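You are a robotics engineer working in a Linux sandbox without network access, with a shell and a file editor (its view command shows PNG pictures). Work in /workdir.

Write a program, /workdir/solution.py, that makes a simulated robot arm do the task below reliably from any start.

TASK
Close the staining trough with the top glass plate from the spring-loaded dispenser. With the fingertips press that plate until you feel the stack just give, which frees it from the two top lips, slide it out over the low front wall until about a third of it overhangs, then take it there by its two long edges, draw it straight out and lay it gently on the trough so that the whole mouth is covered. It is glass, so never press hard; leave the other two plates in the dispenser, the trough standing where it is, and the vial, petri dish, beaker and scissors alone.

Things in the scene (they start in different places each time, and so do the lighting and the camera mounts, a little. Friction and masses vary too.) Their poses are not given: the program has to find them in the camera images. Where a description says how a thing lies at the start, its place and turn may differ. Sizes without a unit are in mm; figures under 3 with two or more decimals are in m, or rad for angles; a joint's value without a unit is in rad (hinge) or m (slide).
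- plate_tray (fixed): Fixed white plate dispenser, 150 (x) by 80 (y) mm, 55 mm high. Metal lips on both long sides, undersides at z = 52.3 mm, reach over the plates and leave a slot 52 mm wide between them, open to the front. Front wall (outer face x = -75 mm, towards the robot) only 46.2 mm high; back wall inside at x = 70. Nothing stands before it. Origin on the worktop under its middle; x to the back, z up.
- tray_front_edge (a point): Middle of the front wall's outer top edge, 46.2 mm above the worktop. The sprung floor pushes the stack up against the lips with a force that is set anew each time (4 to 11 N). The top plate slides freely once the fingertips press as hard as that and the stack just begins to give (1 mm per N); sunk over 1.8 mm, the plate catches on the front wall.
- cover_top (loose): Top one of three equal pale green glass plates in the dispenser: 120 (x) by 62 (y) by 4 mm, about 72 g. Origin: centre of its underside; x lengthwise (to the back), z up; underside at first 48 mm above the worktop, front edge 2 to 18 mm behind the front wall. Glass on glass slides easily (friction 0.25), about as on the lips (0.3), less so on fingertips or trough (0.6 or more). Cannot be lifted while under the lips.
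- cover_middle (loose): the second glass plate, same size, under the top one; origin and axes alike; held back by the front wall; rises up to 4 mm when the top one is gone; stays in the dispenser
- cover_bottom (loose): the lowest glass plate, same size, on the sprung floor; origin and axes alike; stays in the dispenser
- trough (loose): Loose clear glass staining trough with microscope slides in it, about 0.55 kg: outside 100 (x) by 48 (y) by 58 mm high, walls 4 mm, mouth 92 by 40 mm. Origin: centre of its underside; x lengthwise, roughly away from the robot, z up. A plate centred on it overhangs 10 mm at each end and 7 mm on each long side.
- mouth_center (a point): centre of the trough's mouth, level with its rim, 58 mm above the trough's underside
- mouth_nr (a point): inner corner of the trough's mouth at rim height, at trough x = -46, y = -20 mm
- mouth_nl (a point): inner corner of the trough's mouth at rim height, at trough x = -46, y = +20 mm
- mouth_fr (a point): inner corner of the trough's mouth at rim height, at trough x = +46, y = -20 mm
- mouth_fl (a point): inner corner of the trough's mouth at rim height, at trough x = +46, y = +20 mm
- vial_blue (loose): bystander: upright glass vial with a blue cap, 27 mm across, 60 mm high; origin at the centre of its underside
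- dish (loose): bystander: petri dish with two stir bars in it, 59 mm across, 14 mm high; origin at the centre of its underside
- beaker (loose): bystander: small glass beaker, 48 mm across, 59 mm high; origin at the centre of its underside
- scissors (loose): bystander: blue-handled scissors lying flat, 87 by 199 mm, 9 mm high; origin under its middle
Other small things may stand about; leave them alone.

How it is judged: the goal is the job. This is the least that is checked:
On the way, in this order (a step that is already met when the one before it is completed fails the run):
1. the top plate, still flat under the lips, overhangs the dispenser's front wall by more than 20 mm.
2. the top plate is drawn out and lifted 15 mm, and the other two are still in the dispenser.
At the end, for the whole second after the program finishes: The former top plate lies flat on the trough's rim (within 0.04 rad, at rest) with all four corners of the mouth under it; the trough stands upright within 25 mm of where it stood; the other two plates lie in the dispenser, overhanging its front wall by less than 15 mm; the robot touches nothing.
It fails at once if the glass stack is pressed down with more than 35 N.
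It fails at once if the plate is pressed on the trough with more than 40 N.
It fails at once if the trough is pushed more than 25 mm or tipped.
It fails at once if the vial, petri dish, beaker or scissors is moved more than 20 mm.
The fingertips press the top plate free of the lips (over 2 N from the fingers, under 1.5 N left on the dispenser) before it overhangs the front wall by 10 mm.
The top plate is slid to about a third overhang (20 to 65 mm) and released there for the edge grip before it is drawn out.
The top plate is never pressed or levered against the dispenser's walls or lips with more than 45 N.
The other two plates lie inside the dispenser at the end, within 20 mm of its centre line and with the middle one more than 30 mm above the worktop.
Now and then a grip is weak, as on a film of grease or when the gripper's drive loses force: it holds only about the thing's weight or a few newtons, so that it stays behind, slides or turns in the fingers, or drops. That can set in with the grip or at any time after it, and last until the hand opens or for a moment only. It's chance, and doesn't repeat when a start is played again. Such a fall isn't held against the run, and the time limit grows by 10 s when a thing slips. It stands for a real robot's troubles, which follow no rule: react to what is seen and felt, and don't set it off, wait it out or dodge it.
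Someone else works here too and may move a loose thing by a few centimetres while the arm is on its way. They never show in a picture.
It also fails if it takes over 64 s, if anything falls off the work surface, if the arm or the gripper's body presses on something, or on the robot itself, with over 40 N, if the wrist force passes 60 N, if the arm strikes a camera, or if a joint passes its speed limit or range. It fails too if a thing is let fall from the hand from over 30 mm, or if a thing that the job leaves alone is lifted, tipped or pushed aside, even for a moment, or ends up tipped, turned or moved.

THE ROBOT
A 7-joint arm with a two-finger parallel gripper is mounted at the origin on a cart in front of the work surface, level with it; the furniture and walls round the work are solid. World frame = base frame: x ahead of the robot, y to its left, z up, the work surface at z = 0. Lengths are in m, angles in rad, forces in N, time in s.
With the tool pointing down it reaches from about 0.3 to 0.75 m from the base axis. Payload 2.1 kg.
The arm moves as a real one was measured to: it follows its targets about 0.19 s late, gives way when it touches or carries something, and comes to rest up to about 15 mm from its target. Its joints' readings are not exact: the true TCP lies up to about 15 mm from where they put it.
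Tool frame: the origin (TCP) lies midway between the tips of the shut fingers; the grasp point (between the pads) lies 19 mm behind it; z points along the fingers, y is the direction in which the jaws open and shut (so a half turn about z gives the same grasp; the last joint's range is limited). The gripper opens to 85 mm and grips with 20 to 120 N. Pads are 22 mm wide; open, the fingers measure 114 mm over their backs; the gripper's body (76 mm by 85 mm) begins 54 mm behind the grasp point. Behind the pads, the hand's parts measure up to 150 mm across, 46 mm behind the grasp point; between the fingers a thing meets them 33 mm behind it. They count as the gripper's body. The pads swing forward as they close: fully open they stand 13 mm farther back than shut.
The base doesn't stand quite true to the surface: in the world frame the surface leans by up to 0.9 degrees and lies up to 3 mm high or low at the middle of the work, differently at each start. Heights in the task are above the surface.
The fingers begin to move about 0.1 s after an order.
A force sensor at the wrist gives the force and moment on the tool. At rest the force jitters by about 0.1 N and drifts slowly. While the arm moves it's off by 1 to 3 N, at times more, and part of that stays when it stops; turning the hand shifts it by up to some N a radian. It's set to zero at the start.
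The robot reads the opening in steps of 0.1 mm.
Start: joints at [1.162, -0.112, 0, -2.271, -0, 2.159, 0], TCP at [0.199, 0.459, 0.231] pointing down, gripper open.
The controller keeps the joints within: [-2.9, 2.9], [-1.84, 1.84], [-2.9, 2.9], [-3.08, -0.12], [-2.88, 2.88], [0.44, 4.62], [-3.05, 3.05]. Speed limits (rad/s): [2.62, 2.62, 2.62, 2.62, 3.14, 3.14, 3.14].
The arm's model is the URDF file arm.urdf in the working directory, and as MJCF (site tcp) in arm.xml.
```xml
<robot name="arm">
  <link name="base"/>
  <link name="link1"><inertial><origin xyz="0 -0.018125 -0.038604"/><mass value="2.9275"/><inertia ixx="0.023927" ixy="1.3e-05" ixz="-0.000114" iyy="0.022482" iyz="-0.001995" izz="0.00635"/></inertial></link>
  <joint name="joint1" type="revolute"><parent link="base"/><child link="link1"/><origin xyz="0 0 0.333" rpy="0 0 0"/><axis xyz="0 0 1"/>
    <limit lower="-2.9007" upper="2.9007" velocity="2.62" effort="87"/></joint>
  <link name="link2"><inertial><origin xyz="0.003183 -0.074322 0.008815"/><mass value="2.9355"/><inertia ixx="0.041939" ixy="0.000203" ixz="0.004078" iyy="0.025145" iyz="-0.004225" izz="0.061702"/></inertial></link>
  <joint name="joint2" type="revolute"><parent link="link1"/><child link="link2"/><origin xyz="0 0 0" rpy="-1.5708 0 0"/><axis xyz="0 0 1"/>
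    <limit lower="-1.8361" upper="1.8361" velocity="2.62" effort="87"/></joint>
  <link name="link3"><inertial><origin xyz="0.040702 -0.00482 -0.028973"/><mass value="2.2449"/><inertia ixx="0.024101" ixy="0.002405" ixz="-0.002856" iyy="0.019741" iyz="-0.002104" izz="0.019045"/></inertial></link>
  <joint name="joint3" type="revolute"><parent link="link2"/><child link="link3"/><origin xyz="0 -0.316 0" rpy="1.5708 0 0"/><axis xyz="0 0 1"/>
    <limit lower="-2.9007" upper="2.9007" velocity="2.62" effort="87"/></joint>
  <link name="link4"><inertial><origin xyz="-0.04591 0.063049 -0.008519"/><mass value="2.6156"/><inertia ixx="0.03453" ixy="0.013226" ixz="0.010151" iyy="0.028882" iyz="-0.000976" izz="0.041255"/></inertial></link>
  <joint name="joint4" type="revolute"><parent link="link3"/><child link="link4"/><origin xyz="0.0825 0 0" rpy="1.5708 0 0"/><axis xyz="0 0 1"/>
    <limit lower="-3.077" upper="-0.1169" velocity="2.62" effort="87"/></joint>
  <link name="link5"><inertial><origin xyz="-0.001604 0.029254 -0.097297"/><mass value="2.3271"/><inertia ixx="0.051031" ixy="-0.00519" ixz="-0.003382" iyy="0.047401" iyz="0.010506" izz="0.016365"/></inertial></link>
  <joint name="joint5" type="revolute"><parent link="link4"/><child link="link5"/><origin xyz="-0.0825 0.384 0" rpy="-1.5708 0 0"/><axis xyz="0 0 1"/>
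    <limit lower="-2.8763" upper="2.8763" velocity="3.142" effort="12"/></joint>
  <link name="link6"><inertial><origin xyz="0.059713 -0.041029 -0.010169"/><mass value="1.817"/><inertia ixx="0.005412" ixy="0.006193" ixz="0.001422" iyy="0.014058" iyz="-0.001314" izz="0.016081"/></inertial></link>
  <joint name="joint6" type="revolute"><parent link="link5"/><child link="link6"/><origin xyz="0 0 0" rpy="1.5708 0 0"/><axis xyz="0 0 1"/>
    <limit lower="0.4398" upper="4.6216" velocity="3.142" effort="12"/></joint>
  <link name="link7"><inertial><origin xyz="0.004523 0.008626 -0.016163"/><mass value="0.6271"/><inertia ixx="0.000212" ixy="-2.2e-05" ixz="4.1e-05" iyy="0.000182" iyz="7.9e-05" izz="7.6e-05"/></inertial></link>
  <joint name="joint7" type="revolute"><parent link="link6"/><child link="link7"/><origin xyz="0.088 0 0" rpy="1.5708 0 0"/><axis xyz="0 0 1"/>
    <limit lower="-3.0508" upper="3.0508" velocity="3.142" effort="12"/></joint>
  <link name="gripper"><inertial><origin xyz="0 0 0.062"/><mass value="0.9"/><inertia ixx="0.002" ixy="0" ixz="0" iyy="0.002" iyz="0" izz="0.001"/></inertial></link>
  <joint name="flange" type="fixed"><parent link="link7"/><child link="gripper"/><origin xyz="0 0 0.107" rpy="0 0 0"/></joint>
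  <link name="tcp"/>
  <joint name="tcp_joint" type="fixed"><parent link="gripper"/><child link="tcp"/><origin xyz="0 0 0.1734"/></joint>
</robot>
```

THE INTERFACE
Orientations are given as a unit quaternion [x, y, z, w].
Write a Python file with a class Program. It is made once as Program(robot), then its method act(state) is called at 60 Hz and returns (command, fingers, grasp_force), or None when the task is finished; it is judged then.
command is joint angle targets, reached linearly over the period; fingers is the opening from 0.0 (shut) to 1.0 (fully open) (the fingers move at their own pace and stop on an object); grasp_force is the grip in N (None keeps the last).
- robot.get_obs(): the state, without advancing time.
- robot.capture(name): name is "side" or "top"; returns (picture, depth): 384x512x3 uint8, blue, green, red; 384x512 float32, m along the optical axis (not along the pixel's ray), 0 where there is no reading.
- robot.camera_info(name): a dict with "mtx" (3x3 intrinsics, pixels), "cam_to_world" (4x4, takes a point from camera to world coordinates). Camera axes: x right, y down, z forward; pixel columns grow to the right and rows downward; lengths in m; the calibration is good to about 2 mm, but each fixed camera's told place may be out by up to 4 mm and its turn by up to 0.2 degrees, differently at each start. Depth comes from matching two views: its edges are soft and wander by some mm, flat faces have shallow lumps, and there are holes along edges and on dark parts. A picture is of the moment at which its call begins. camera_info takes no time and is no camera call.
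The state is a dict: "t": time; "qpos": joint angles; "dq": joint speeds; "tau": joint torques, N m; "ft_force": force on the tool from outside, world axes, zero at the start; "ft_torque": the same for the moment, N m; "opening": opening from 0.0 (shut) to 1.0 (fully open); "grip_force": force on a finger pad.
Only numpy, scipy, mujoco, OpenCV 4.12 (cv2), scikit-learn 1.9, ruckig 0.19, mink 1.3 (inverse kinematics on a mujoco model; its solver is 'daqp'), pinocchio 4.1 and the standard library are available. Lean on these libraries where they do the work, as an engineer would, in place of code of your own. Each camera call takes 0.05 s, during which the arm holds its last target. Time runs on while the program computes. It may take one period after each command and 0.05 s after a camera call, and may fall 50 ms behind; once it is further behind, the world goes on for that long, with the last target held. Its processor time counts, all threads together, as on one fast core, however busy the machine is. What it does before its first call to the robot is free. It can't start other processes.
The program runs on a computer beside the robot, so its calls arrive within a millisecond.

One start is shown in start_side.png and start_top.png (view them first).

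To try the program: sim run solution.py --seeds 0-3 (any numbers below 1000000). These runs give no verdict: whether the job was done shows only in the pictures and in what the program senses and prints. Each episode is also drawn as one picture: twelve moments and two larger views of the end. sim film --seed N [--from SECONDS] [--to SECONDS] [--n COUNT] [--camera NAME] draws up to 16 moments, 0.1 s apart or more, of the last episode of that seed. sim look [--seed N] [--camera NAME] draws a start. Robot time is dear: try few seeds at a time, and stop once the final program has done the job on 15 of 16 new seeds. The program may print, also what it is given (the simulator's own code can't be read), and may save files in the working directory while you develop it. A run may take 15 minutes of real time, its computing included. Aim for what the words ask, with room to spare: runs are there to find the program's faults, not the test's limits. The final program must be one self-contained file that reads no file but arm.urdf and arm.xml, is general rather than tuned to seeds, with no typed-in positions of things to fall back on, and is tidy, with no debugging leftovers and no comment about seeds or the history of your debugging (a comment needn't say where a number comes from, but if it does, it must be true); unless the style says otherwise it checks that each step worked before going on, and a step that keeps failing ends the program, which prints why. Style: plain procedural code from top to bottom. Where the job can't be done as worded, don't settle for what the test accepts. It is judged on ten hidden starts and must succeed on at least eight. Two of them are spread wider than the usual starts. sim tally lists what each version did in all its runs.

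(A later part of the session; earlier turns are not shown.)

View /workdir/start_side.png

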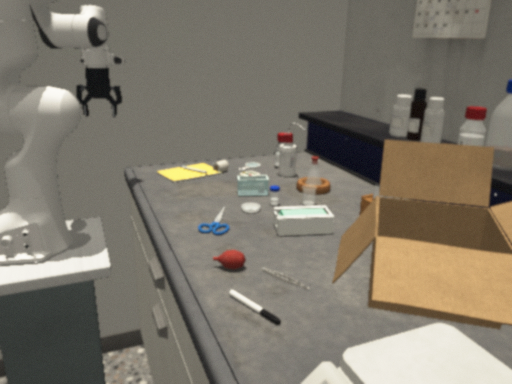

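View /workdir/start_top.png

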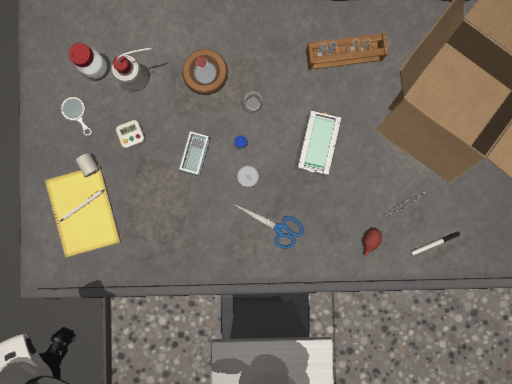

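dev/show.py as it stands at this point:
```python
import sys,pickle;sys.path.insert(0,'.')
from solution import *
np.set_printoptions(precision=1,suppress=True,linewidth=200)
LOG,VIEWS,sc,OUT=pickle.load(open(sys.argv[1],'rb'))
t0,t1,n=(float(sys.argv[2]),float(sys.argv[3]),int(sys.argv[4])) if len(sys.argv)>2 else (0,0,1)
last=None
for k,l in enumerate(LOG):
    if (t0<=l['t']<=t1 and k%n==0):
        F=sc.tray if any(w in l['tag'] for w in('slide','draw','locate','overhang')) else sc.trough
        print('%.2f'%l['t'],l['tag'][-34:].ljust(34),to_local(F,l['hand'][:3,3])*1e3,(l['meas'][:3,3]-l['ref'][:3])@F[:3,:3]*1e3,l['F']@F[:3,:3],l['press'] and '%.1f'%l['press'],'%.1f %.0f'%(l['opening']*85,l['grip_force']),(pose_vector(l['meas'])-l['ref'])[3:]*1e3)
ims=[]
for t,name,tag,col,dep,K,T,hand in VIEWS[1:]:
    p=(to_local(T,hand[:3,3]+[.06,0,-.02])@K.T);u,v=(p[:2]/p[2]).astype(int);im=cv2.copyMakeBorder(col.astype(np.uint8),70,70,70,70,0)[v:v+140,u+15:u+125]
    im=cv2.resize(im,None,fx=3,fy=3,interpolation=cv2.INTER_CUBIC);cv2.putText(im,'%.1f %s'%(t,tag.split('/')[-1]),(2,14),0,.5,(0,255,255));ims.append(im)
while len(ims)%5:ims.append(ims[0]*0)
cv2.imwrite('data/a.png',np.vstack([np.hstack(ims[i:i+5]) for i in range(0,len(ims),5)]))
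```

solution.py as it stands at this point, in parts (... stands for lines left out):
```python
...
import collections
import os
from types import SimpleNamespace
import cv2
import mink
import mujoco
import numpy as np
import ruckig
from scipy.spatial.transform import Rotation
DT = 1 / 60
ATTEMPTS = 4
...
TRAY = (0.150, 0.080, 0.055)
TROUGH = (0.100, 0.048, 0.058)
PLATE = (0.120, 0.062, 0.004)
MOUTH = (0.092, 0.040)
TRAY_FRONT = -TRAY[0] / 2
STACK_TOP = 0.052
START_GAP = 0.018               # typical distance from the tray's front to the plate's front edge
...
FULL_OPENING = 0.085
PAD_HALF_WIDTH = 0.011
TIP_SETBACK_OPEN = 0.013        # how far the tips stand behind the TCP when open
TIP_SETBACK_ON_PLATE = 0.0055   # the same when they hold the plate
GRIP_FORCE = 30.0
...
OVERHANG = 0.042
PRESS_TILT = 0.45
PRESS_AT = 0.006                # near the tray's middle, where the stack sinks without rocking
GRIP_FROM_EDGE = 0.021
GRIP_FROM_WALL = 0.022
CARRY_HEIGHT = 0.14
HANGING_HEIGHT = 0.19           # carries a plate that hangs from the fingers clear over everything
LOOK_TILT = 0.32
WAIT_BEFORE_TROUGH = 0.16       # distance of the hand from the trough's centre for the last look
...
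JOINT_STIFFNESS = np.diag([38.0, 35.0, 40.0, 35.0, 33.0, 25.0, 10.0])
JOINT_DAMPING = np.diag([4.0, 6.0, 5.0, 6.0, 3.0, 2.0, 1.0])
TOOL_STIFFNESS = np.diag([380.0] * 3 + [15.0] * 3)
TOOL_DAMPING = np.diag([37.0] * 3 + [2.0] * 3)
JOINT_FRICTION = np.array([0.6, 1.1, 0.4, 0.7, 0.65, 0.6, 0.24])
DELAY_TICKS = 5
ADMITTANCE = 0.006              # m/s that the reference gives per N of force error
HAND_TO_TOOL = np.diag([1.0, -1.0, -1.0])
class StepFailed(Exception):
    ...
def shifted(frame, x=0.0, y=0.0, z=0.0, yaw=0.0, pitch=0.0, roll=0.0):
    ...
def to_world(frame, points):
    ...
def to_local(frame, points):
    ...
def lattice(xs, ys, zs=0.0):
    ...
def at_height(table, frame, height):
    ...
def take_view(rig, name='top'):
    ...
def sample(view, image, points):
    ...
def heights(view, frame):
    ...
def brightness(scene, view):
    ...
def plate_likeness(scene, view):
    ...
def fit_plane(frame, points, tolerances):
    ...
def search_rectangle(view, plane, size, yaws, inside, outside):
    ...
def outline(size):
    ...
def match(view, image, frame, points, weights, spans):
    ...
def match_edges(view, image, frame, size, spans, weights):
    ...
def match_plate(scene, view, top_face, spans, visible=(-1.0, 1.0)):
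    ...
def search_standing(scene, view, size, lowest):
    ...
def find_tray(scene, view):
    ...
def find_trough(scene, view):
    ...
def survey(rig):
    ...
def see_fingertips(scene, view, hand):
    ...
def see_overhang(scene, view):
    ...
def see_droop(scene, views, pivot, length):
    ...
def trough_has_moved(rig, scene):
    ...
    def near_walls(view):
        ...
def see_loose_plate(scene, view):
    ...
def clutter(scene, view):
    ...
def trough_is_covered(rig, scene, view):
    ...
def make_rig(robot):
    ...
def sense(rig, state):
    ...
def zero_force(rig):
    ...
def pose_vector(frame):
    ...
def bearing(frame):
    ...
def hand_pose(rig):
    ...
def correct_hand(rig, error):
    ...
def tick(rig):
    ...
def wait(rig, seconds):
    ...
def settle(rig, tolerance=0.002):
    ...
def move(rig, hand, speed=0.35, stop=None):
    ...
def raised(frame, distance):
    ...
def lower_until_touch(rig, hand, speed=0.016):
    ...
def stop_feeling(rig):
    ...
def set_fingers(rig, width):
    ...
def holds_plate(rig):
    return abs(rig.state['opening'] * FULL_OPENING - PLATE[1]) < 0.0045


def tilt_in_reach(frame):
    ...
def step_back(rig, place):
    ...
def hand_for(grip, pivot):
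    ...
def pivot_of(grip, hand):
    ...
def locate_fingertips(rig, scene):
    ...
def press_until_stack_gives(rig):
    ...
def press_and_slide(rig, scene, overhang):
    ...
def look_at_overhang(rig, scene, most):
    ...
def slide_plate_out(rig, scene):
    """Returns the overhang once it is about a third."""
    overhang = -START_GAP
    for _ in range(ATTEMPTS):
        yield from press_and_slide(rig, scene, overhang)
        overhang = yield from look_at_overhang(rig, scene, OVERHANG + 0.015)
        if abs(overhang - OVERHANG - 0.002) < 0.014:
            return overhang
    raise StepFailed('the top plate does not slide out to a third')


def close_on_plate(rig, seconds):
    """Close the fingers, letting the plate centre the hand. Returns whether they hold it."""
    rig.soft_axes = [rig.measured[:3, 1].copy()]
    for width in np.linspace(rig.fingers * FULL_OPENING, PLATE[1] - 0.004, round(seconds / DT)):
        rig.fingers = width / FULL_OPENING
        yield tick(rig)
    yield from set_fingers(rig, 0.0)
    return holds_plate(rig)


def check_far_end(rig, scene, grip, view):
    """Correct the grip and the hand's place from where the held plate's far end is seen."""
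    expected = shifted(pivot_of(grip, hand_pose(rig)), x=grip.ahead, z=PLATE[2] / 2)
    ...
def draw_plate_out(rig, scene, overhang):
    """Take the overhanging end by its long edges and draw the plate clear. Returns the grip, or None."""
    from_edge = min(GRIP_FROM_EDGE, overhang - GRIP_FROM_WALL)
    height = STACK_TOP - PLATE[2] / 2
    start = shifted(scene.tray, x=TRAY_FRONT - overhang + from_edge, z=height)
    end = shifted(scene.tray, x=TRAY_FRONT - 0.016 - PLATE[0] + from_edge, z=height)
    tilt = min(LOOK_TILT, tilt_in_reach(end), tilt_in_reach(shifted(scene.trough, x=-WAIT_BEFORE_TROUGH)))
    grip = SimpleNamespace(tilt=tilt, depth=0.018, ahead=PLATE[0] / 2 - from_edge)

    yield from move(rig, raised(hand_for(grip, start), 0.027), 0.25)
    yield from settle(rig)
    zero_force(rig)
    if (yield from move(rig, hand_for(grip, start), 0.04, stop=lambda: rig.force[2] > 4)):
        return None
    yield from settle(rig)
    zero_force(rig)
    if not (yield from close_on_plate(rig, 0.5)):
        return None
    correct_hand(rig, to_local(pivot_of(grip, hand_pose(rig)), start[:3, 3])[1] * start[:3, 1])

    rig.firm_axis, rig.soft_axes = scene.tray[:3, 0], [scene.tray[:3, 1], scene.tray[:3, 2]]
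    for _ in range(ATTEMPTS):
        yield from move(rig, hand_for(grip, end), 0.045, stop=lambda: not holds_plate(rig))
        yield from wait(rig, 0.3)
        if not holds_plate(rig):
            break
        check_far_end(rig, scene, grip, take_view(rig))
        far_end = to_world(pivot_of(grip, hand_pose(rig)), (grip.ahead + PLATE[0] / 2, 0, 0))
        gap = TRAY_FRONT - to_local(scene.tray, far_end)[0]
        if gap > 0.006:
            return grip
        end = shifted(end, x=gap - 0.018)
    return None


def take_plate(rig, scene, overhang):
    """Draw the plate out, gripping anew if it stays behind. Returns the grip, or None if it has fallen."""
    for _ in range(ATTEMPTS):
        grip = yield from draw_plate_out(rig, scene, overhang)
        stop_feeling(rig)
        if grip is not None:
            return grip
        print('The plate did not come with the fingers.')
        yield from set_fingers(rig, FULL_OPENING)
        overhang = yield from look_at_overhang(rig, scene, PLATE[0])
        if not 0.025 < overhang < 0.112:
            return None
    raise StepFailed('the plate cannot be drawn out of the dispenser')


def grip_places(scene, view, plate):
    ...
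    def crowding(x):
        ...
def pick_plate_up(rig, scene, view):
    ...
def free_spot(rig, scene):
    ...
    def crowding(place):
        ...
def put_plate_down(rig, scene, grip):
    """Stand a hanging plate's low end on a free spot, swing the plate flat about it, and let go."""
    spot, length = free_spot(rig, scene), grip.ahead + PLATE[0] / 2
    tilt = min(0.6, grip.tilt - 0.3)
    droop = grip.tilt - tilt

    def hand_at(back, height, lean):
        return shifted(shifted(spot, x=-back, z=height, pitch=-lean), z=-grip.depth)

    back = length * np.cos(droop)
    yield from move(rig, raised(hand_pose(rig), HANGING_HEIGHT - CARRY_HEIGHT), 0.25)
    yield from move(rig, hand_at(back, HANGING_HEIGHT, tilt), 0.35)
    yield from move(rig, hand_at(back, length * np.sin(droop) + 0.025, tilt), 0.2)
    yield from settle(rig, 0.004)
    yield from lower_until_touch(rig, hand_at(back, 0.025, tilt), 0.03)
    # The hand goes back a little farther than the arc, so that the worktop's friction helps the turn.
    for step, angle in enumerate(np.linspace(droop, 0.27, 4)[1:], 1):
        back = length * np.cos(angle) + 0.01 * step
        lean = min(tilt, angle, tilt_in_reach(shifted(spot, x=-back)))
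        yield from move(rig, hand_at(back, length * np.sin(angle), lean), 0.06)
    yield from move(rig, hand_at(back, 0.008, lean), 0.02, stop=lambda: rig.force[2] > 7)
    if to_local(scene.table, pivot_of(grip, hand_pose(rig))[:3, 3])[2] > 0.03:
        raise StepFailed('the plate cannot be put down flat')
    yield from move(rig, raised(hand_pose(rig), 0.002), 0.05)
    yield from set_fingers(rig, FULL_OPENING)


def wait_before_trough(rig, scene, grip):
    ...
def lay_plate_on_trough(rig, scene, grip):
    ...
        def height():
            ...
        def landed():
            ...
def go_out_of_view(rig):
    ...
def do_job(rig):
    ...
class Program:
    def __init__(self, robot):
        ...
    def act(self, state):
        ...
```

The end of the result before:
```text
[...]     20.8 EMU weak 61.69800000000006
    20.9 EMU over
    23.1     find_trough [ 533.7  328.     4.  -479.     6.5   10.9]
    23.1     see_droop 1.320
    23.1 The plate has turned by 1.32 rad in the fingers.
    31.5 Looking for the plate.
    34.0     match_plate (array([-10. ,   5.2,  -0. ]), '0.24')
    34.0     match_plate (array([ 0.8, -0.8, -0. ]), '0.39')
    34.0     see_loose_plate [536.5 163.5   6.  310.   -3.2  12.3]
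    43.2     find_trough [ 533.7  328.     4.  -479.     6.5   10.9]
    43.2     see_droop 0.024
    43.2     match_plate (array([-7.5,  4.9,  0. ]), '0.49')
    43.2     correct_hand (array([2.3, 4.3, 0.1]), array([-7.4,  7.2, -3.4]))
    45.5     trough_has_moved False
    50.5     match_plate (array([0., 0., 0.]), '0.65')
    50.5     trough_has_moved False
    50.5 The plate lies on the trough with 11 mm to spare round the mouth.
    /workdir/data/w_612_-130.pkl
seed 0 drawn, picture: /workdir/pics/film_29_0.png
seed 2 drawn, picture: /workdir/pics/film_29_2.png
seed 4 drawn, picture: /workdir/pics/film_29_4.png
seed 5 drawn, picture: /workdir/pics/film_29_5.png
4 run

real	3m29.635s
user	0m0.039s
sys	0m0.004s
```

```bash
cd /workdir; python dev/show.py data/w_673_81.pkl 18.2 20 8 | cut -c1-150;python dev/show.py data/w_673_81.pkl 35 42 8 | cut -c1-150; python dev/show.py data/w_612_-130.pkl 26 40 15 | cut -c1-150;  sim film --seed 0 --from 34 --to 42 --n 12 --camera side
```

View /workdir/pics/part_5_0.png

```text
18.29 ut/close_on_plate/set_fingers/wait [-91.2   0.3  32.8] [ 0.2  0.3 -0.1] [-2.9 -0.   2.4] None 60.8 32 [ 0.2 -0.   0.4]
18.43 take_plate/draw_plate_out/move     [-91.1   0.   32.9] [ 0.5  0.3 -0. ] [ 0.1  0.2 -0.1] None 61.5 4 [ 0.1 -0.2  0.5]
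18.56 take_plate/draw_plate_out/move     [-91.1   0.   32.9] [ 3.1  0.3 -0. ] [0.1 0.1 0. ] None 61.6 3 [ 0.2 -0.4  0.2]
18.69 take_plate/draw_plate_out/move     [-92.9   0.1  33. ] [7.1 0.3 0.1] [ 0.6 -0.3 -0.1] None 61.6 3 [ 0.3 -2.6  1.3]
18.82 take_plate/draw_plate_out/move     [-98.3   0.1  33.3] [8.  0.3 0.4] [0.4 1.3 0.5] None 61.6 3 [-0.1 -4.9  5.2]
18.96 take_plate/draw_plate_out/move     [-105.7    0.1   33.1] [6.9 0.3 0.2] [0.6 0.4 0.1] None 61.6 3 [ 0.  -3.5  4.4]
19.09 take_plate/draw_plate_out/move     [-113.2    0.1   33. ] [5.6 0.2 0. ] [-0.1 -0.4 -0.1] None 61.6 2 [ 0.5 -1.8  2.5]
19.23 take_plate/draw_plate_out/move     [-120.2    0.    33. ] [4.9 0.1 0.1] [-0.4  0.2  0.6] None 61.5 3 [ 0.8 -1.   1.6]
19.36 take_plate/draw_plate_out/move     [-126.5   -0.    33.2] [4.9 0.  0.3] [ 0.1 -0.3 -0.5] None 60.8 3 [ 0.7 -1.   1.5]
19.49 take_plate/draw_plate_out/wait     [-132.4   -0.7   33. ] [-0.2 -0.6  0.1] [-1.   0.3  0.2] None 41.8 0 [-0.2 -0.2  0.7]
19.62 take_plate/draw_plate_out/wait     [-133.2   -0.7   32.7] [-0.9 -0.6 -0.2] [0.1 0.4 0.1] None 20.8 0 [0.1 0.7 0.4]
19.76 take_plate/set_fingers/wait        [-51.8 249.7  32.9] [-0.9 -0.4  0. ] [0.1 0.2 0.3] None 0.7 0 [-0.   0.3  0.6]
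19.89 take_plate/set_fingers/wait        [-51.8 249.7  32.9] [-0.9 -0.4  0. ] [0.1 0.2 0.3] None 13.3 0 [0.  0.3 0.6]
35.09 _trough/put_plate_down/settle/wait [-122.2  310.   115.9] [4.4 0.  7.7] [-0.4  0.3  3.6] None 57.7 42 [ -3.  -19.1   2. ]
35.23 efore_trough/put_plate_down/settle [-122.4  310.7  115.8] [4.2 0.7 7.6] [ 0.1 -0.5  4. ] None 57.7 43 [  0.4 -19.1  -1.7]
35.36 efore_trough/put_plate_down/settle [-122.4  310.7  115.7] [4.2 0.7 7.6] [-0.3 -0.3  4.5] None 57.7 43 [  1.9 -19.2  -3.1]
35.49 efore_trough/put_plate_down/settle [-122.4  310.7  115.7] [4.2 0.8 7.5] [-0.2 -0.5  4.8] None 57.7 43 [  1.9 -19.1  -3.1]
35.62 efore_trough/put_plate_down/settle [-122.5  310.8  115.7] [4.1 0.8 7.5] [ 0.1 -0.8  5.3] None 57.7 43 [  1.6 -19.   -2.9]
35.76 efore_trough/put_plate_down/settle [-122.5  310.8  115.6] [4.1 0.9 7.4] [ 0.2 -1.   5.7] None 57.7 43 [  1.2 -18.9  -2.7]
35.89 efore_trough/put_plate_down/settle [-122.5  310.8  115.6] [4.1 0.9 7.4] [ 0.1 -1.1  6.2] None 57.7 43 [  0.9 -18.9  -2.5]
36.02 _plate_down/lower_until_touch/move [-122.5  310.8  115.5] [4.1 0.9 7.4] [-0.  -0.2  0.5] None 57.7 43 [  0.6 -18.8  -2.4]
36.16 _plate_down/lower_until_touch/move [-122.6  310.8  115.4] [4.  0.9 8.5] [-0.1 -0.2  1.6] None 57.7 43 [  0.3 -18.6  -2.2]
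36.29 _before_trough/put_plate_down/move [-122.6  310.9  115.4] [4.7 1.3 9.1] [-0.1 -0.4  2.6] None 57.7 43 [ -1.1 -18.6  -1.5]
36.42 _before_trough/put_plate_down/move [-122.8  310.7  115.2] [ 8.5  3.8 13.5] [ 0.  -0.1  4.7] None 57.7 44 [ -2.9 -19.5  -0.6]
36.56 _before_trough/put_plate_down/move [-125.   309.3  114.8] [13.1  6.9 20.8] [ 0.1 -0.4  9.4] None 57.7 45 [ -0.7 -37.8  -1.5]
36.69 _before_trough/put_plate_down/move [-129.4  306.4  114. ] [15.8  8.6 28. ] [-1.7 -1.  13.1] None 57.7 45 [ -0.5 -56.7  -1.7]
36.83 _before_trough/put_plate_down/move [-135.   302.6  112.6] [17.2  9.4 34.6] [-3.6 -1.7 17.7] None 57.7 46 [ -0.8 -70.6  -1.9]
36.96 _before_trough/put_plate_down/move [-141.7  298.1  110.4] [16.7  9.  39.3] [-5.3 -3.4 21.7] None 57.7 47 [ -1.2 -82.4  -2.2]
37.09 _before_trough/put_plate_down/move [-157.9  289.9   89.1] [ 3.   2.4 20.8] [-0.4 -0.7 -2.6] None 57.7 45 [ -0.1 -37.4  -0.2]
37.23 _before_trough/put_plate_down/move [-171.6  283.7   62.3] [-10.5  -3.6  -5.8] [-0.7  0.2 -5.9] None 57.7 45 [ 1.6 18.5  2.4]
37.36 _before_trough/put_plate_down/move [-173.4  282.9   51.3] [-10.7  -3.3 -15.4] [-0.3  1.4 -5.7] None 57.7 45 [ 1.6 31.6  3.2]
37.49 _before_trough/put_plate_down/move [-172.6  283.3   49.9] [ -4.3   0.7 -12.1] [-0.3  1.5 -5.7] None 57.7 45 [ 1.6 14.   2.9]
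37.62 _before_trough/put_plate_down/move [-175.6  281.    47.4] [-0.2  3.1 -8.5] [ 0.1  1.7 -6.1] None 57.7 44 [1.8 5.9 1.8]
37.76 _before_trough/put_plate_down/move [-181.7  276.7   43. ] [ 1.   3.5 -6.8] [ 0.2  1.8 -5.5] None 57.7 43 [1.6 3.1 0.9]
37.89 _before_trough/put_plate_down/move [-189.1  271.1   37.5] [-0.2  2.  -7.1] [-0.5  1.7 -5.1] None 57.7 41 [0.8 6.5 0.2]
38.02 _before_trough/put_plate_down/move [-195.   266.6   33.1] [-3.8 -1.  -9.4] [-0.2  2.  -6. ] None 57.7 39 [ 1.3 19.2 -0.4]
38.16 _before_trough/put_plate_down/move [-196.6  265.2   32.2] [ -5.2  -2.3 -10.2] [-0.4  1.7 -6. ] None 57.7 39 [ 1.7 23.8 -0.7]
38.29 _before_trough/put_plate_down/move [-196.5  265.2   32.7] [-3.8 -1.4 -7.8] [-0.2  1.8 -6. ] None 57.7 39 [ 2.4 11.9 -0.8]
38.42 _before_trough/put_plate_down/move [-199.3  263.3   30.4] [-2.1 -0.4 -4. ] [-0.   1.2 -5.2] None 57.7 39 [ 2.1 -8.7 -0.6]
38.56 _before_trough/put_plate_down/move [-204.9  259.4   23.6] [-2.  -0.6 -2.8] [-0.5  1.3 -5.6] None 57.7 35 [  1.7 -12.   -0.4]
38.69 _before_trough/put_plate_down/move [-209.4  255.9   16.8] [-0.7 -0.3 -1.6] [-0.   1.9 -6.8] None 57.3 32 [  1.3 -12.7  -0.8]
38.83 _before_trough/put_plate_down/move [-213.9  252.2   11. ] [-0.6 -0.9 -1.1] [ 0.4  2.2 -6.2] None 57.0 32 [ 1.2 -7.3 -1.8]
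38.96 _before_trough/put_plate_down/move [-217.2  250.2    7.5] [-2.4 -2.  -2.4] [ 0.3  1.9 -6.4] None 56.5 32 [ 0.9  8.6 -1.8]
39.09 _before_trough/put_plate_down/move [-217.8  250.1    7.1] [-2.9 -2.  -2.8] [-0.3  2.  -6.3] None 42.0 0 [ 0.8 12.4 -1.5]
39.23 _before_trough/put_plate_down/move [-217.9  250.4    7.1] [-3.1 -1.8 -2. ] [-0.5  2.1 -6.3] None 21.0 0 [ 1.2 12.4 -1.4]
39.36 _before_trough/put_plate_down/move [-218.1  250.2    6.7] [-3.3 -1.9 -0.2] [-0.5  2.2 -6. ] None 0.7 0 [ 0.9 13.1 -1.2]
39.49 _before_trough/put_plate_down/move [-217.8  250.3    4.3] [-3.  -1.9  0.1] [-2.4  0.9 -0.2] None -0.0 5 [-2.1 10.6  0.7]
39.62 _before_trough/put_plate_down/move [-216.2  251.1    4.5] [-1.4 -1.1  3. ] [-1.7  0.7  0.4] None -0.0 3 [-3.   2.9  1. ]
39.76 _before_trough/put_plate_down/move [-215.3  251.8    4.3] [-0.5 -0.4  5.5] [-2.  -0.3  2.5] None -0.0 5 [-2.9 -2.4  1. ]
39.89 _before_trough/put_plate_down/move [-214.4  252.6    4.2] [0.5 0.4 8. ] [-2.5 -0.7  4.8] None -0.0 6 [-2.5 -8.4  0.9]
40.02 _before_trough/put_plate_down/move [-213.4  253.3    4.1] [ 1.5  1.2 10.6] [-3.1 -0.9  6.6] None -0.0 7 [ -2.1 -14.5   0.8]
40.16 _before_trough/put_plate_down/move [-212.4  254.     4.2] [ 2.4  1.8 10.6] [-3.5 -1.4  7.6] None -0.0 6 [ -1.5 -19.8   0.5]
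40.29 _before_trough/put_plate_down/move [-212.   254.2    4.3] [2.3 1.7 7.5] [-2.9 -0.8  5.7] None -0.0 6 [ -0.7 -16.5   0.1]
40.42 _before_trough/put_plate_down/move [-211.4  254.7    4.7] [2.3 1.5 2.8] [-2.4 -0.1  2.1] None -0.0 4 [  0.2 -11.3  -0.3]
40.56 _before_trough/put_plate_down/move [-211.2  255.     5.3] [ 2.   1.5 -0.2] [-0.5  0.9 -3.5] None -0.0 1 [ 2.2 -7.1 -0.8]
40.69 _before_trough/put_plate_down/move [-211.3  255.1    5.4] [ 1.8  1.5 -0.7] [-0.2  1.2 -4.3] None -0.0 1 [ 2.5 -6.2 -0.4]
40.83 gh/put_plate_down/set_fingers/wait [-211.4  255.1    5.3] [ 1.7  1.5 -0.8] [-0.1  1.5 -4.2] None -0.0 1 [ 2.4 -6.  -0.3]
40.96 gh/put_plate_down/set_fingers/wait [-211.   254.8    5.7] [ 2.1  1.2 -0.4] [-0.2  1.2 -3.9] None 18.2 1 [ 1.8 -6.1 -0.6]
41.09 gh/put_plate_down/set_fingers/wait [-212.1  254.3    4.9] [ 1.   0.7 -1.2] [-0.5  1.5 -6. ] None 38.1 0 [ 1.9 -1.3 -0.5]
41.23 gh/put_plate_down/set_fingers/wait [-213.   254.     4.4] [ 0.2  0.4 -1.7] [-0.3  1.8 -6.2] None 57.7 0 [ 2.   2.1 -0.4]
41.36 gh/put_plate_down/set_fingers/wait [-213.1  254.     4.3] [-0.   0.4 -1.8] [-0.2  1.9 -6.3] None 76.5 0 [ 1.7  2.8 -0.3]
41.49 gh/put_plate_down/set_fingers/wait [-213.2  254.     4.3] [-0.1  0.4 -1.8] [-0.2  1.8 -6.4] None 84.9 0 [ 1.5  2.8 -0.2]
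41.62 go_out_of_view/move                [-213.2  254.1    4.3] [-0.1  0.5 -1.8] [-0.2  1.8 -6.3] None 84.9 0 [ 1.2  2.8 -0.1]
41.76 go_out_of_view/move                [-213.2  254.1    4.3] [-0.1  0.5 -4.5] [-0.2  1.8 -6.4] None 84.9 0 [1.1 2.7 0. ]
41.89 go_out_of_view/move                [-213.9  255.     8. ] [ -0.8   1.2 -15. ] [-0.9  1.4 -7.3] None 84.9 0 [2.5 4.3 0.2]
26.18 _before_trough/put_plate_down/move [  89.2 -123.2  121.1] [-6.   1.5 12.4] [-2.8  0.9  0. ] None 59.8 33 [ 23.4   5.5 -13.2]
26.43 _trough/put_plate_down/settle/wait [  95.8 -131.1   97.5] [ 0.6 -6.6 -3.4] [-0.1 -0.4 -1.2] None 59.8 33 [ 4.5  9.3 -7.5]
26.68 _plate_down/lower_until_touch/move [  95.5 -127.    99.6] [ 0.4 -2.4 -1.3] [0. 0. 0.] None 59.8 33 [ 8.3  2.7 -7.3]
26.93 _plate_down/lower_until_touch/move [  95.  -125.6   99.3] [-0.2 -1.1  1.1] [-0.2 -0.1  0.5] None 59.8 33 [ 6.3  1.2 -4.5]
27.18 _before_trough/put_plate_down/move [  95.8 -125.2   94.7] [ 0.6 -0.6  3.3] [-0.1 -0.6  1.9] None 59.8 33 [ 3.1 -3.  -2.6]
27.43 _before_trough/put_plate_down/move [  96.4 -124.2   93.1] [4.9 4.  7. ] [-0.2 -0.5  2. ] None 59.8 33 [ 2.9 -8.8 -2.3]
27.68 _before_trough/put_plate_down/move [  87.2 -132.8   81.3] [5.9 5.5 9.9] [ 0. -1.  3.] None 59.8 33 [  1.4 -13.4  -0.5]
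27.93 _before_trough/put_plate_down/move [  75.2 -143.7   64.4] [1.8 2.3 4.3] [0.1 0.2 0.9] None 59.8 33 [ 1.  -5.5  0.3]
28.18 _before_trough/put_plate_down/move [  72.2 -146.1   59.3] [-0.5  0.7  0.2] [-0.2 -0.7  1.7] None 59.8 33 [ 0.9 -2.4  0.8]
28.43 _before_trough/put_plate_down/move [  70.5 -147.5   57.7] [5.1 6.5 6.7] [0.9 0.1 1.5] None 59.8 33 [  0.5 -25.1   1.2]
28.68 _before_trough/put_plate_down/move [  60.1 -157.7   45.6] [4.8 6.3 6.1] [-0.5 -0.7  0.8] None 59.8 34 [ -0.  -22.9   1.1]
28.93 _before_trough/put_plate_down/move [  54.  -164.    38.7] [0.7 1.9 1.4] [-0.  -0.3  1.1] None 59.8 34 [-0.5 -6.1  0.7]
29.18 _before_trough/put_plate_down/move [  51.7 -166.8   35.2] [2.5 3.7 3.9] [-0.3 -0.8  0.9] None 59.8 34 [  1.7 -39.8  -1.2]
29.43 _before_trough/put_plate_down/move [  44.  -175.8   21.9] [3.8 2.4 4.4] [ 0.1 -0.7  1. ] None 59.8 36 [  6.6 -50.8  -5.7]
29.68 _before_trough/put_plate_down/move [  37.5 -181.    12.9] [1.7 2.3 2.1] [0.4 0.4 1.2] None 59.8 37 [-4.7 -7.4  1.1]
29.93 _before_trough/put_plate_down/move [  35.2 -179.9   12.3] [-0.5  3.4  2.4] [-0.3 -0.3  1.9] None 59.8 37 [ 1.  -2.7  2.8]
30.18 _before_trough/put_plate_down/move [  34.4 -182.5    7.8] [-1.3  0.8  2.4] [0.2 0.4 1.6] None 59.8 37 [ 4.5  4.5 -0.4]
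30.43 _before_trough/put_plate_down/move [  34.7 -186.1    0.4] [-1.  -2.9  0. ] [-0.4  0.2  1.8] None 59.8 38 [ 3.8  8.9 -3.3]
30.68 _before_trough/put_plate_down/move [  34.6 -186.3   -3.3] [-1.1 -3.1  0.3] [-4.4 -4.3 11. ] None 59.8 42 [ 2.2  7.5 -3. ]
30.93 _before_trough/put_plate_down/move [  35.  -186.1   -2.9] [ 0.4 -0.  -1.5] [-0.   0.1  1.5] None 59.8 37 [-1.6 -1.   0.4]
31.18 gh/put_plate_down/set_fingers/wait [  34.9 -185.7   -2.3] [ 0.4  0.5 -1. ] [ 0.  -0.2  1.2] None 65.5 0 [-3.8 -2.2  1.5]
31.43 gh/put_plate_down/set_fingers/wait [  34.4 -185.2   -2.3] [-0.2  1.  -1. ] [ 0.2 -0.1  0.8] None 84.9 0 [-2.9 -1.9  1.8]
31.68 go_out_of_view/move                [  34.5 -185.3   -1.9] [-0.   0.9 -4.2] [ 0.2 -0.3  0.4] None 84.9 0 [-1.9 -1.6  1.1]
31.93 go_out_of_view/move                [  35.1 -184.8   20.4] [  0.9   0.5 -23.2] [ 0.3 -0.2 -0.3] None 84.9 0 [-0.4  0.2  0.3]
32.17 go_out_of_view/move                [  35.5 -182.2   84.4] [  1.8   1.9 -22.8] [ 1.2 -0.7 -0.5] None 84.9 0 [ 2.8 -1.3  1.2]
32.42 go_out_of_view/move                [  31.4 -182.8  129.9] [-2.   0.8 -4.2] [0.2 0.3 1.3] None 84.9 0 [ 2.6 -0.3  2.5]
32.67 go_out_of_view/move                [  29.8 -184.   134.6] [ 0.  -1.6 -2.7] [ 0.2 -0.3  0.7] None 84.9 0 [-5.9 -3.7  3. ]
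32.92 go_out_of_view/move                [   6.1 -177.5  147.2] [ 28.  -11.1  -8.2] [ 1.9 -1.3 -0.7] None 84.9 0 [-65.5 -17.5  -2.4]
33.17 go_out_of_view/move                [ -86.4 -144.4  167.2] [ 43.2 -18.1  -6.8] [ 1.5 -0.9 -0.2] None 84.9 0 [-82.7 -20.7  -3.1]
33.42 go_out_of_view/move                [-208.2  -93.9  185. ] [ 40.1 -21.9  -7.2] [-1.4 -3.9  2.1] None 84.9 0 [-80.8 -11.5   1.9]
33.67 go_out_of_view/move                [-310.8  -53.9  203.5] [ 24.  -10.1  -7.6] [ 0.3 -0.3  1.2] None 84.9 0 [-60.5 -13.9   5.2]
33.92 go_out_of_view/move                [-359.3  -38.7  222.2] [-0.3 -2.5 -1.6] [-1.7 -0.6  1.1] None 84.9 0 [-8.6 -4.5  7.6]
34.55 pick_plate_up/move                 [-359.9  -37.5  224.2] [-9.4  1.4  5.9] [-0.9  0.4  1.4] None 84.9 0 [18.6 16.8  0.7]
34.80 pick_plate_up/move                 [-317.   -48.6  208. ] [-30.7  10.7   7.9] [ 0.3 -0.4  1.3] None 84.9 0 [76.7 17.2 -1.2]
35.05 pick_plate_up/move                 [-208.1  -83.9  188.9] [-47.4  12.3   6.4] [-2.2  1.8 -0.7] None 84.9 0 [76.2 21.1 -0.4]
35.30 pick_plate_up/move                 [ -72.2 -124.6  169.2] [-43.7   8.5   4.4] [ 1.9 -1.2 -0.2] None 84.9 0 [79.9 30.  -5.3]
35.55 pick_plate_up/move                 [  25.6 -151.3  151.6] [-20.9   3.9   5. ] [ 2.1 -0.6  0.2] None 84.9 0 [53.6 26.8 -9.3]
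35.80 pick_plate_up/move                 [  61.8 -160.5  138.4] [ 0.8 -1.3  0.3] [ 0.8 -0.6 -0.1] None 84.9 0 [ 6.1  5.  -7.3]
36.05 pick_plate_up/move                 [  61.5 -159.2  135.3] [0.4 0.1 9.2] [0.3 0.4 1.5] None 84.9 0 [-2.2 -1.3 -1.1]
36.30 pick_plate_up/move                 [  60.3 -161.1   98.2] [-1.1 -1.3 18.4] [ 0.  -0.1  1.4] None 84.9 0 [-3.4 -0.1  0.1]
36.55 pick_plate_up/move                 [  60.  -163.1   47.5] [-1.7 -2.8 16.6] [-0.1 -0.2  1.7] None 84.9 0 [-3.1  3.  -0. ]
36.80 pick_plate_up/move                 [  60.9 -162.9   11.7] [-0.9 -2.3  1.2] [ 0.  -1.  -0.6] None 84.9 0 [-2.1  5.1  0.2]
37.05 pick_plate_up/settle/wait          [  62.4 -160.7   10. ] [ 0.6 -0.1 -0.4] [ 0.1 -0.3  0.9] None 84.9 0 [-1.3 -0.6 -0.1]
37.30 ck_plate_up/lower_until_touch/move [  62.2 -160.2   10.1] [0.4 0.3 0.4] [-0.  -0.1 -0.1] None 84.9 0 [-0.7 -1.1  0. ]
37.55 ck_plate_up/lower_until_touch/move [  62.1 -160.5    7.5] [0.2 0.1 2.2] [0.3 0.  0.4] None 84.9 0 [-0.6 -1.2 -0.2]
37.80 ck_plate_up/lower_until_touch/move [  61.9 -160.8    1.8] [ 0.1 -0.1  1.4] [-0.3 -0.1  0.3] None 84.9 0 [-0.4 -0.2 -0.3]
38.05 ck_plate_up/lower_until_touch/move [  61.9 -160.6   -3.2] [-0.   0.2  1.4] [-0.2  0.2  0.1] None 84.9 0 [-0.2 -0.2 -0.2]
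38.30 ck_plate_up/lower_until_touch/move [  61.8 -160.5   -8. ] [-0.1  0.3  1.6] [ 0.3 -0.2  0.1] None 84.9 0 [-0.1 -0.3 -0.2]
38.55 pick_plate_up/wait                 [  62.  -160.3  -11.3] [-0.   0.5  0.2] [-3.9 -3.3  8. ] 3.0 85.1 4 [-1.3 -1.3  0.1]
38.80 pick_plate_up/close_on_plate       [  62.1 -160.2  -11.3] [ 0.1  0.6 -2.6] [-1.5 -1.4  4.9] 3.0 85.1 3 [-1.7 -1.8  0.2]
39.05 pick_plate_up/close_on_plate       [  63.3 -161.1  -10. ] [ 1.4 -0.4 -5.7] [-4.3 -5.   8.1] 3.0 81.8 4 [-4.5 -3.5  0.1]
39.30 pick_plate_up/close_on_plate       [  65.  -163.1   -7.7] [ 2.8 -2.2 -7.3] [ 0.  -2.8  2.7] 3.0 76.0 1 [-8.1 -1.   0.5]
39.55 pick_plate_up/close_on_plate       [  66.  -161.5   -5.9] [ 3.4 -0.1 -4.3] [ 0.7 -2.   2.5] 3.0 70.3 1 [-5.4 -3.7  0.1]
39.80 pick_plate_up/close_on_plate       [  66.4 -160.5   -4.3] [ 3.7  1.  -1.1] [ 0.4 -1.2  1.3] 3.0 64.7 1 [-4.7 -6.6  0.1]
picture: /workdir/pics/part_5_0.png
```

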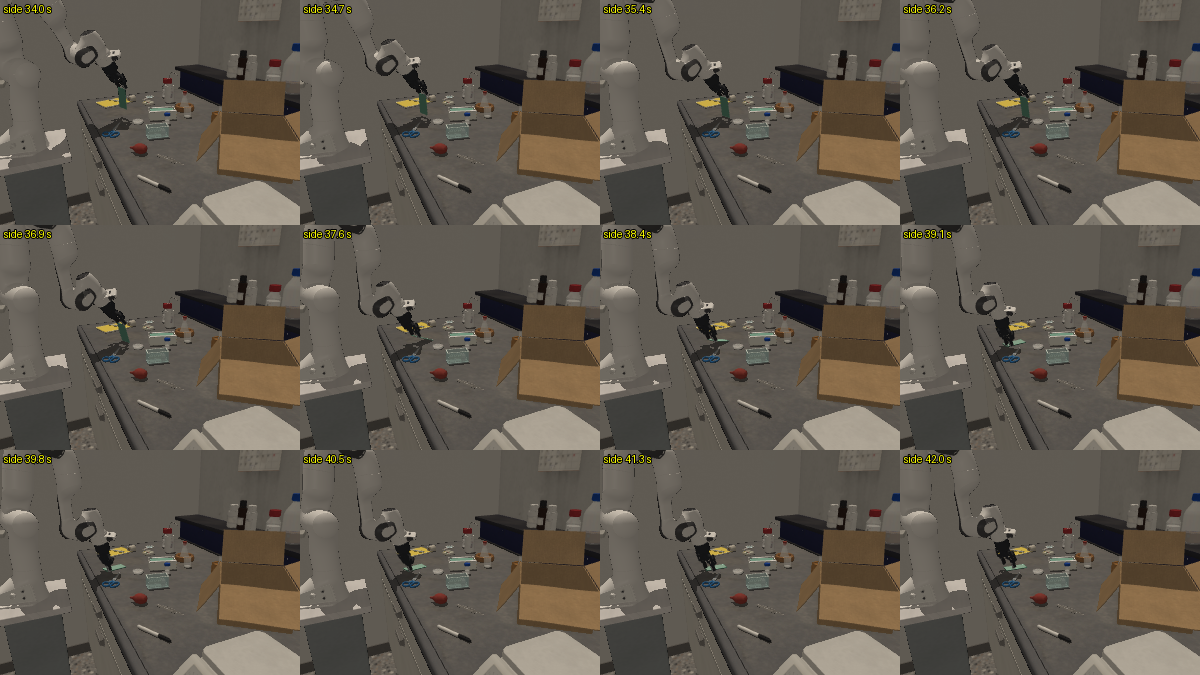

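```bash
cd /workdir; python - <<'E'
s=open('solution.py').read()
def rep(a,b):
    global s
    assert s.count(a)==1,a
    s=s.replace(a,b)
def between(a,b,new):
    global s
    i=s.index(a);j=s.index(b,i);s=s[:i]+new+s[j:]
rep("    return abs(rig.state['opening'] * FULL_OPENING - PLATE[1]) < 0.0045\n","""    return 0.045 < rig.state['opening'] * FULL_OPENING < PLATE[1] + 0.004


def grip_is_firm(rig):
    return holds_plate(rig) and rig.state['grip_force'] > GRIP_FORCE / 3
""")
between("    for _ in range(ATTEMPTS):\n        yield from move(rig, hand_for(grip, end)","def take_plate",'''    for _ in range(ATTEMPTS):
        stopped = yield from move(rig, hand_for(grip, end), 0.045, stop=lambda: not grip_is_firm(rig))
        yield from wait(rig, 0.3)
        to_go = to_local(end, pivot_of(grip, hand_pose(rig))[:3, 3])[0]
        if not holds_plate(rig) or (not grip_is_firm(rig) and to_go > 0.03):
            break
        if stopped:
            yield from move(rig, hand_for(grip, end), 0.045, stop=lambda: not holds_plate(rig))
            yield from wait(rig, 0.3)
            if not holds_plate(rig):
                break
        check_far_end(rig, scene, grip, take_view(rig))
        far_end = to_world(pivot_of(grip, hand_pose(rig)), (grip.ahead + PLATE[0] / 2, 0, 0))
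        gap = TRAY_FRONT - to_local(scene.tray, far_end)[0]
        if gap > 0.006:
            return grip
        end = shifted(end, x=gap - 0.018)
    return None


''')
between("    back = length * np.cos(droop)\n    yield from move(rig, raised(hand_pose","    yield from move(rig, hand_at(back, 0.008",'''    def pivot_height():
        return to_local(scene.table, pivot_of(grip, hand_pose(rig))[:3, 3])[2]

    back = length * np.cos(droop)
    yield from move(rig, raised(hand_pose(rig), HANGING_HEIGHT - CARRY_HEIGHT), 0.25)
    yield from move(rig, hand_at(back, HANGING_HEIGHT, tilt), 0.35)
    yield from move(rig, hand_at(back, PLATE[0] * np.sin(droop) + 0.028, tilt), 0.2)
    yield from settle(rig, 0.004)
    yield from lower_until_touch(rig, hand_at(back, 0.025, tilt), 0.03)
    # A steep plate would jam, so it is first dragged to a slant, and the hand keeps going back a
    # little farther than the arc: the worktop's friction then helps the turn.
    rig.press = 8.0
    yield from move(rig, hand_at(back + 0.03, 0.0, tilt), 0.035)
    stop_feeling(rig)
    slant = np.arcsin(np.clip(pivot_height() / length, 0.3, 0.9))
    for step, angle in enumerate(np.linspace(slant, 0.27, 4)[1:], 1):
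        back = length * np.cos(angle) + 0.01 * step
        lean = min(tilt, angle, tilt_in_reach(shifted(spot, x=-back)))
        yield from move(rig, hand_at(back, length * np.sin(angle), lean), 0.06)
''')
rep("    if to_local(scene.table, pivot_of(grip, hand_pose(rig))[:3, 3])[2] > 0.03:","    if pivot_height() > 0.03:")
open('solution.py','w').write(s)
E
cat > dev/t6.py <<'E'
import sys;sys.path.insert(0,'.')
from solution import *
import solution as S
np.set_printoptions(precision=2,suppress=True,linewidth=200)
q0=np.array([1.162, -0.112, 0, -2.271, -0, 2.159, 0])
st=lambda q:dict(t=0,qpos=q,dq=np.zeros(7),ft_force=np.zeros(3),opening=1,grip_force=0)
rng=np.random.default_rng(0)
for n in range(40):
    sg=rng.choice([-1,1]);e=lambda a,b:a+(b-a)*rng.beta(.4,.4)
    tray=shifted(np.eye(4),e(.53,.72),sg*e(0,.33),0,e(-.55,.55));tr=shifted(np.eye(4),e(.47,.65),-sg*e(.1,.38),0,e(-.75,.75))
    rig=make_rig(SimpleNamespace(get_obs=lambda:st(q0)))
    ab=shifted(tray,x=.006,z=.1);ab[:3,:3]=bearing(ab).as_matrix()
    end=shifted(tray,x=-.19,z=.05);wt=shifted(tr,x=-.16,z=.14);t=min(.32,tilt_in_reach(end),tilt_in_reach(wt));g=SimpleNamespace(tilt=t,depth=.018)
    back=shifted(tray,x=-.177,z=.1)
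    seq=[shifted(ab,pitch=-.6),shifted(tray,x=.006,z=.057,pitch=-.45),shifted(tray,x=-.054,z=.057,pitch=-.45),shifted(back,pitch=-min(.32,tilt_in_reach(back))),hand_for(g,shifted(tray,x=-.096,z=.05)),hand_for(g,end),raised(hand_for(g,end),.08),hand_for(g,shifted(wt,pitch=t-min(.32,tilt_in_reach(wt)))),hand_for(g,shifted(tr,x=-.04,z=.06)),shifted(wt,pitch=-min(.32,tilt_in_reach(wt))),rig.home]
    E=[];Q=[];V=0
    for h in seq:
        m=0
        for c in move(rig,h,.35):
            sense(rig,st(rig.ik.q.copy()));m=max(m,np.linalg.norm(rig.measured[:3,3]-rig.reference[:3]));Q.append(rig.ik.q.copy())
        for c in wait(rig,.25): sense(rig,st(rig.ik.q.copy()))
        E.append(m*1e3)
    Q=np.array(Q);r=rig.model.jnt_range;mg=np.minimum(Q-r[:,0],r[:,1]-Q).min(0)
    print(pose_vector(tray)[[0,1,3]],pose_vector(tr)[[0,1,3]],'%.2f'%t,np.round(E).astype(int),mg.argmin()+1,'%.2f'%mg.min(),'q3 %.2f q5 %.2f'%(abs(Q[:,2]).max(),abs(Q[:,4]).max()))
E
OMP_NUM_THREADS=1 python dev/t6.py
```

```text
[0.72 0.   0.19] [ 0.47 -0.1  -0.72] 0.15 [0 0 0 0 0 0 0 0 0 0 0] 4 0.12 q3 0.07 q5 0.62
[ 0.68  0.33 -0.53] [ 0.57 -0.23  0.65] 0.32 [ 0  0  0  0  0  0  0 23  1  1  2] 2 0.06 q3 1.75 q5 1.62
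[0.68 0.06 0.46] [ 0.62 -0.33 -0.58] 0.32 [0 0 0 0 0 0 0 0 0 0 0] 4 0.16 q3 0.31 q5 0.95
[0.54 0.   0.5 ] [ 0.65 -0.35 -0.46] 0.29 [ 4  6  4 33  2  8 14  4  0  0  0] 2 0.06 q3 1.71 q5 1.70
[0.53 0.29 0.37] [ 0.64 -0.36 -0.73] 0.32 [0 0 1 3 0 1 7 0 0 0 0] 4 0.14 q3 0.36 q5 1.50
[ 0.69 -0.09 -0.3 ] [0.55 0.33 0.03] 0.32 [0 0 0 0 0 0 0 0 0 0 0] 4 0.39 q3 0.09 q5 0.80
[ 0.53  0.   -0.54] [ 0.62 -0.14 -0.55] 0.27 [ 3  7  4 29  2  7  8  3  4  0  0] 2 0.06 q3 1.70 q5 1.73
[0.53 0.33 0.55] [ 0.6  -0.38  0.75] 0.32 [0 0 0 0 0 0 0 1 0 0 0] 4 0.14 q3 0.18 q5 0.61
[0.7  0.01 0.35] [ 0.5  -0.18  0.51] 0.32 [0 0 0 0 0 0 0 0 0 0 6] 4 0.06 q3 0.42 q5 0.89
[ 0.56 -0.09 -0.23] [0.48 0.38 0.52] 0.25 [6 0 0 7 0 1 2 0 0 0 0] 4 0.06 q3 0.32 q5 0.95
[ 0.53  0.   -0.45] [ 0.65 -0.38 -0.11] 0.22 [ 3  5  6  2  0  0  0  8 25 25 13] 7 0.06 q3 1.94 q5 2.82
[0.7  0.02 0.33] [ 0.61 -0.37 -0.72] 0.32 [0 0 0 0 0 0 0 0 0 0 0] 4 0.17 q3 0.17 q5 0.86
[ 0.55 -0.31  0.  ] [0.47 0.38 0.48] 0.32 [ 2  1  0  0  0  0  0 12  0  0  0] 4 0.06 q3 0.73 q5 1.49
[ 0.54  0.02 -0.54] [ 0.65 -0.38  0.74] 0.31 [ 3  9  4 23  2  6  6 22  0  0  0] 2 0.06 q3 1.73 q5 1.92
[ 0.69 -0.33  0.03] [0.64 0.34 0.37] 0.32 [0 0 0 0 0 0 0 0 0 0 0] 4 0.27 q3 0.14 q5 0.69
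[ 0.58 -0.   -0.52] [0.47 0.32 0.27] 0.32 [3 6 2 0 0 0 0 0 0 0 0] 4 0.21 q3 0.75 q5 1.28
[0.72 0.29 0.29] [ 0.49 -0.1  -0.61] 0.20 [0 0 0 0 0 0 0 0 0 0 0] 4 0.10 q3 0.02 q5 0.40
[ 0.57  0.11 -0.51] [ 0.47 -0.38 -0.47] 0.32 [ 1  9  2  0  0  0  0  2  0  0 17] 4 0.06 q3 0.92 q5 1.10
[ 0.55 -0.33  0.53] [ 0.57  0.19 -0.74] 0.32 [ 2  1  0  0  0  0  0 16  1  1  1] 2 0.06 q3 1.64 q5 1.61
[ 0.53  0.09 -0.27] [ 0.49 -0.32  0.72] 0.24 [ 2  5  6  3  0  0  0 76 63  3  2] 7 0.06 q3 2.84 q5 2.82
[ 0.67 -0.25 -0.36] [0.47 0.33 0.49] 0.32 [0 0 0 0 0 0 0 0 0 0 0] 4 0.10 q3 0.05 q5 0.60
[ 0.54  0.03 -0.54] [ 0.63 -0.38 -0.  ] 0.32 [ 3  9  3  1  0  0  0 55  3  1  2] 2 0.06 q3 2.04 q5 1.78
[0.72 0.04 0.54] [ 0.54 -0.13  0.31] 0.32 [0 0 0 0 0 0 0 0 0 0 2] 4 0.06 q3 0.24 q5 0.82
[0.66 0.27 0.52] [ 0.64 -0.38  0.13] 0.32 [0 0 0 0 0 0 0 0 0 0 0] 4 0.14 q3 0.05 q5 0.60
[ 0.64  0.33 -0.25] [ 0.65 -0.11 -0.73] 0.32 [0 0 0 0 0 0 0 0 0 0 0] 4 0.37 q3 0.33 q5 0.78
[ 0.69 -0.06  0.06] [0.47 0.11 0.52] 0.10 [0 0 0 0 0 0 0 0 0 0 0] 4 0.11 q3 0.08 q5 0.65
[ 0.72 -0.02 -0.5 ] [0.62 0.35 0.72] 0.32 [0 0 0 0 0 0 0 0 0 0 0] 4 0.47 q3 0.23 q5 0.82
[ 0.63  0.14 -0.54] [ 0.52 -0.27  0.3 ] 0.32 [ 0  3  0  0  0  0  0 10  7  0  6] 4 0.06 q3 1.51 q5 0.92
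[ 0.65  0.16 -0.53] [ 0.59 -0.32  0.48] 0.32 [ 0  1  0  0  0  0  0 31  1  1  2] 2 0.06 q3 1.83 q5 1.62
[ 0.53 -0.08  0.43] [0.48 0.2  0.67] 0.20 [ 5  9  4 20  3  7  0  0  0  0  0] 4 0.09 q3 1.63 q5 1.53
[ 0.57 -0.31  0.48] [0.47 0.34 0.06] 0.32 [ 1  3  0  0  0  0  0 12  0  0  0] 4 0.06 q3 1.17 q5 1.18
[ 0.57 -0.24 -0.04] [0.6  0.25 0.11] 0.32 [2 1 0 0 0 0 0 0 0 0 0] 4 0.14 q3 0.17 q5 1.60
[ 0.63 -0.09  0.55] [ 0.65  0.36 -0.4 ] 0.32 [ 1  4  1  0  0  0  0 62  1  1  1] 2 0.06 q3 1.95 q5 1.64
[0.7  0.29 0.27] [ 0.51 -0.37 -0.75] 0.32 [0 0 0 0 0 0 0 0 0 0 7] 4 0.06 q3 0.15 q5 0.35
[ 0.69 -0.24  0.49] [ 0.53  0.21 -0.7 ] 0.32 [ 0  0  0  0  0  0  0 22  2  2  1] 2 0.06 q3 1.64 q5 1.61
[0.71 0.13 0.53] [ 0.49 -0.26  0.25] 0.32 [ 0  0  0  0  0  0  0  0  0  0 12] 4 0.06 q3 0.76 q5 0.88
[ 0.54 -0.03 -0.07] [ 0.65  0.28 -0.74] 0.15 [ 4  0  0  1  0  0  0 11  0  0  0] 4 0.07 q3 0.60 q5 0.50
[0.53 0.   0.41] [ 0.61 -0.11  0.07] 0.21 [ 3  4  5  2  0  0  1  1  0  0 32] 5 0.06 q3 1.77 q5 2.82
[ 0.63 -0.    0.53] [0.48 0.34 0.51] 0.32 [1 3 1 0 0 0 0 1 0 0 0] 4 0.13 q3 0.66 q5 1.11
[0.67 0.29 0.5 ] [ 0.47 -0.25  0.15] 0.32 [ 0  0  0  0  0  0  0  0  0  0 17] 4 0.06 q3 0.88 q5 1.01
```

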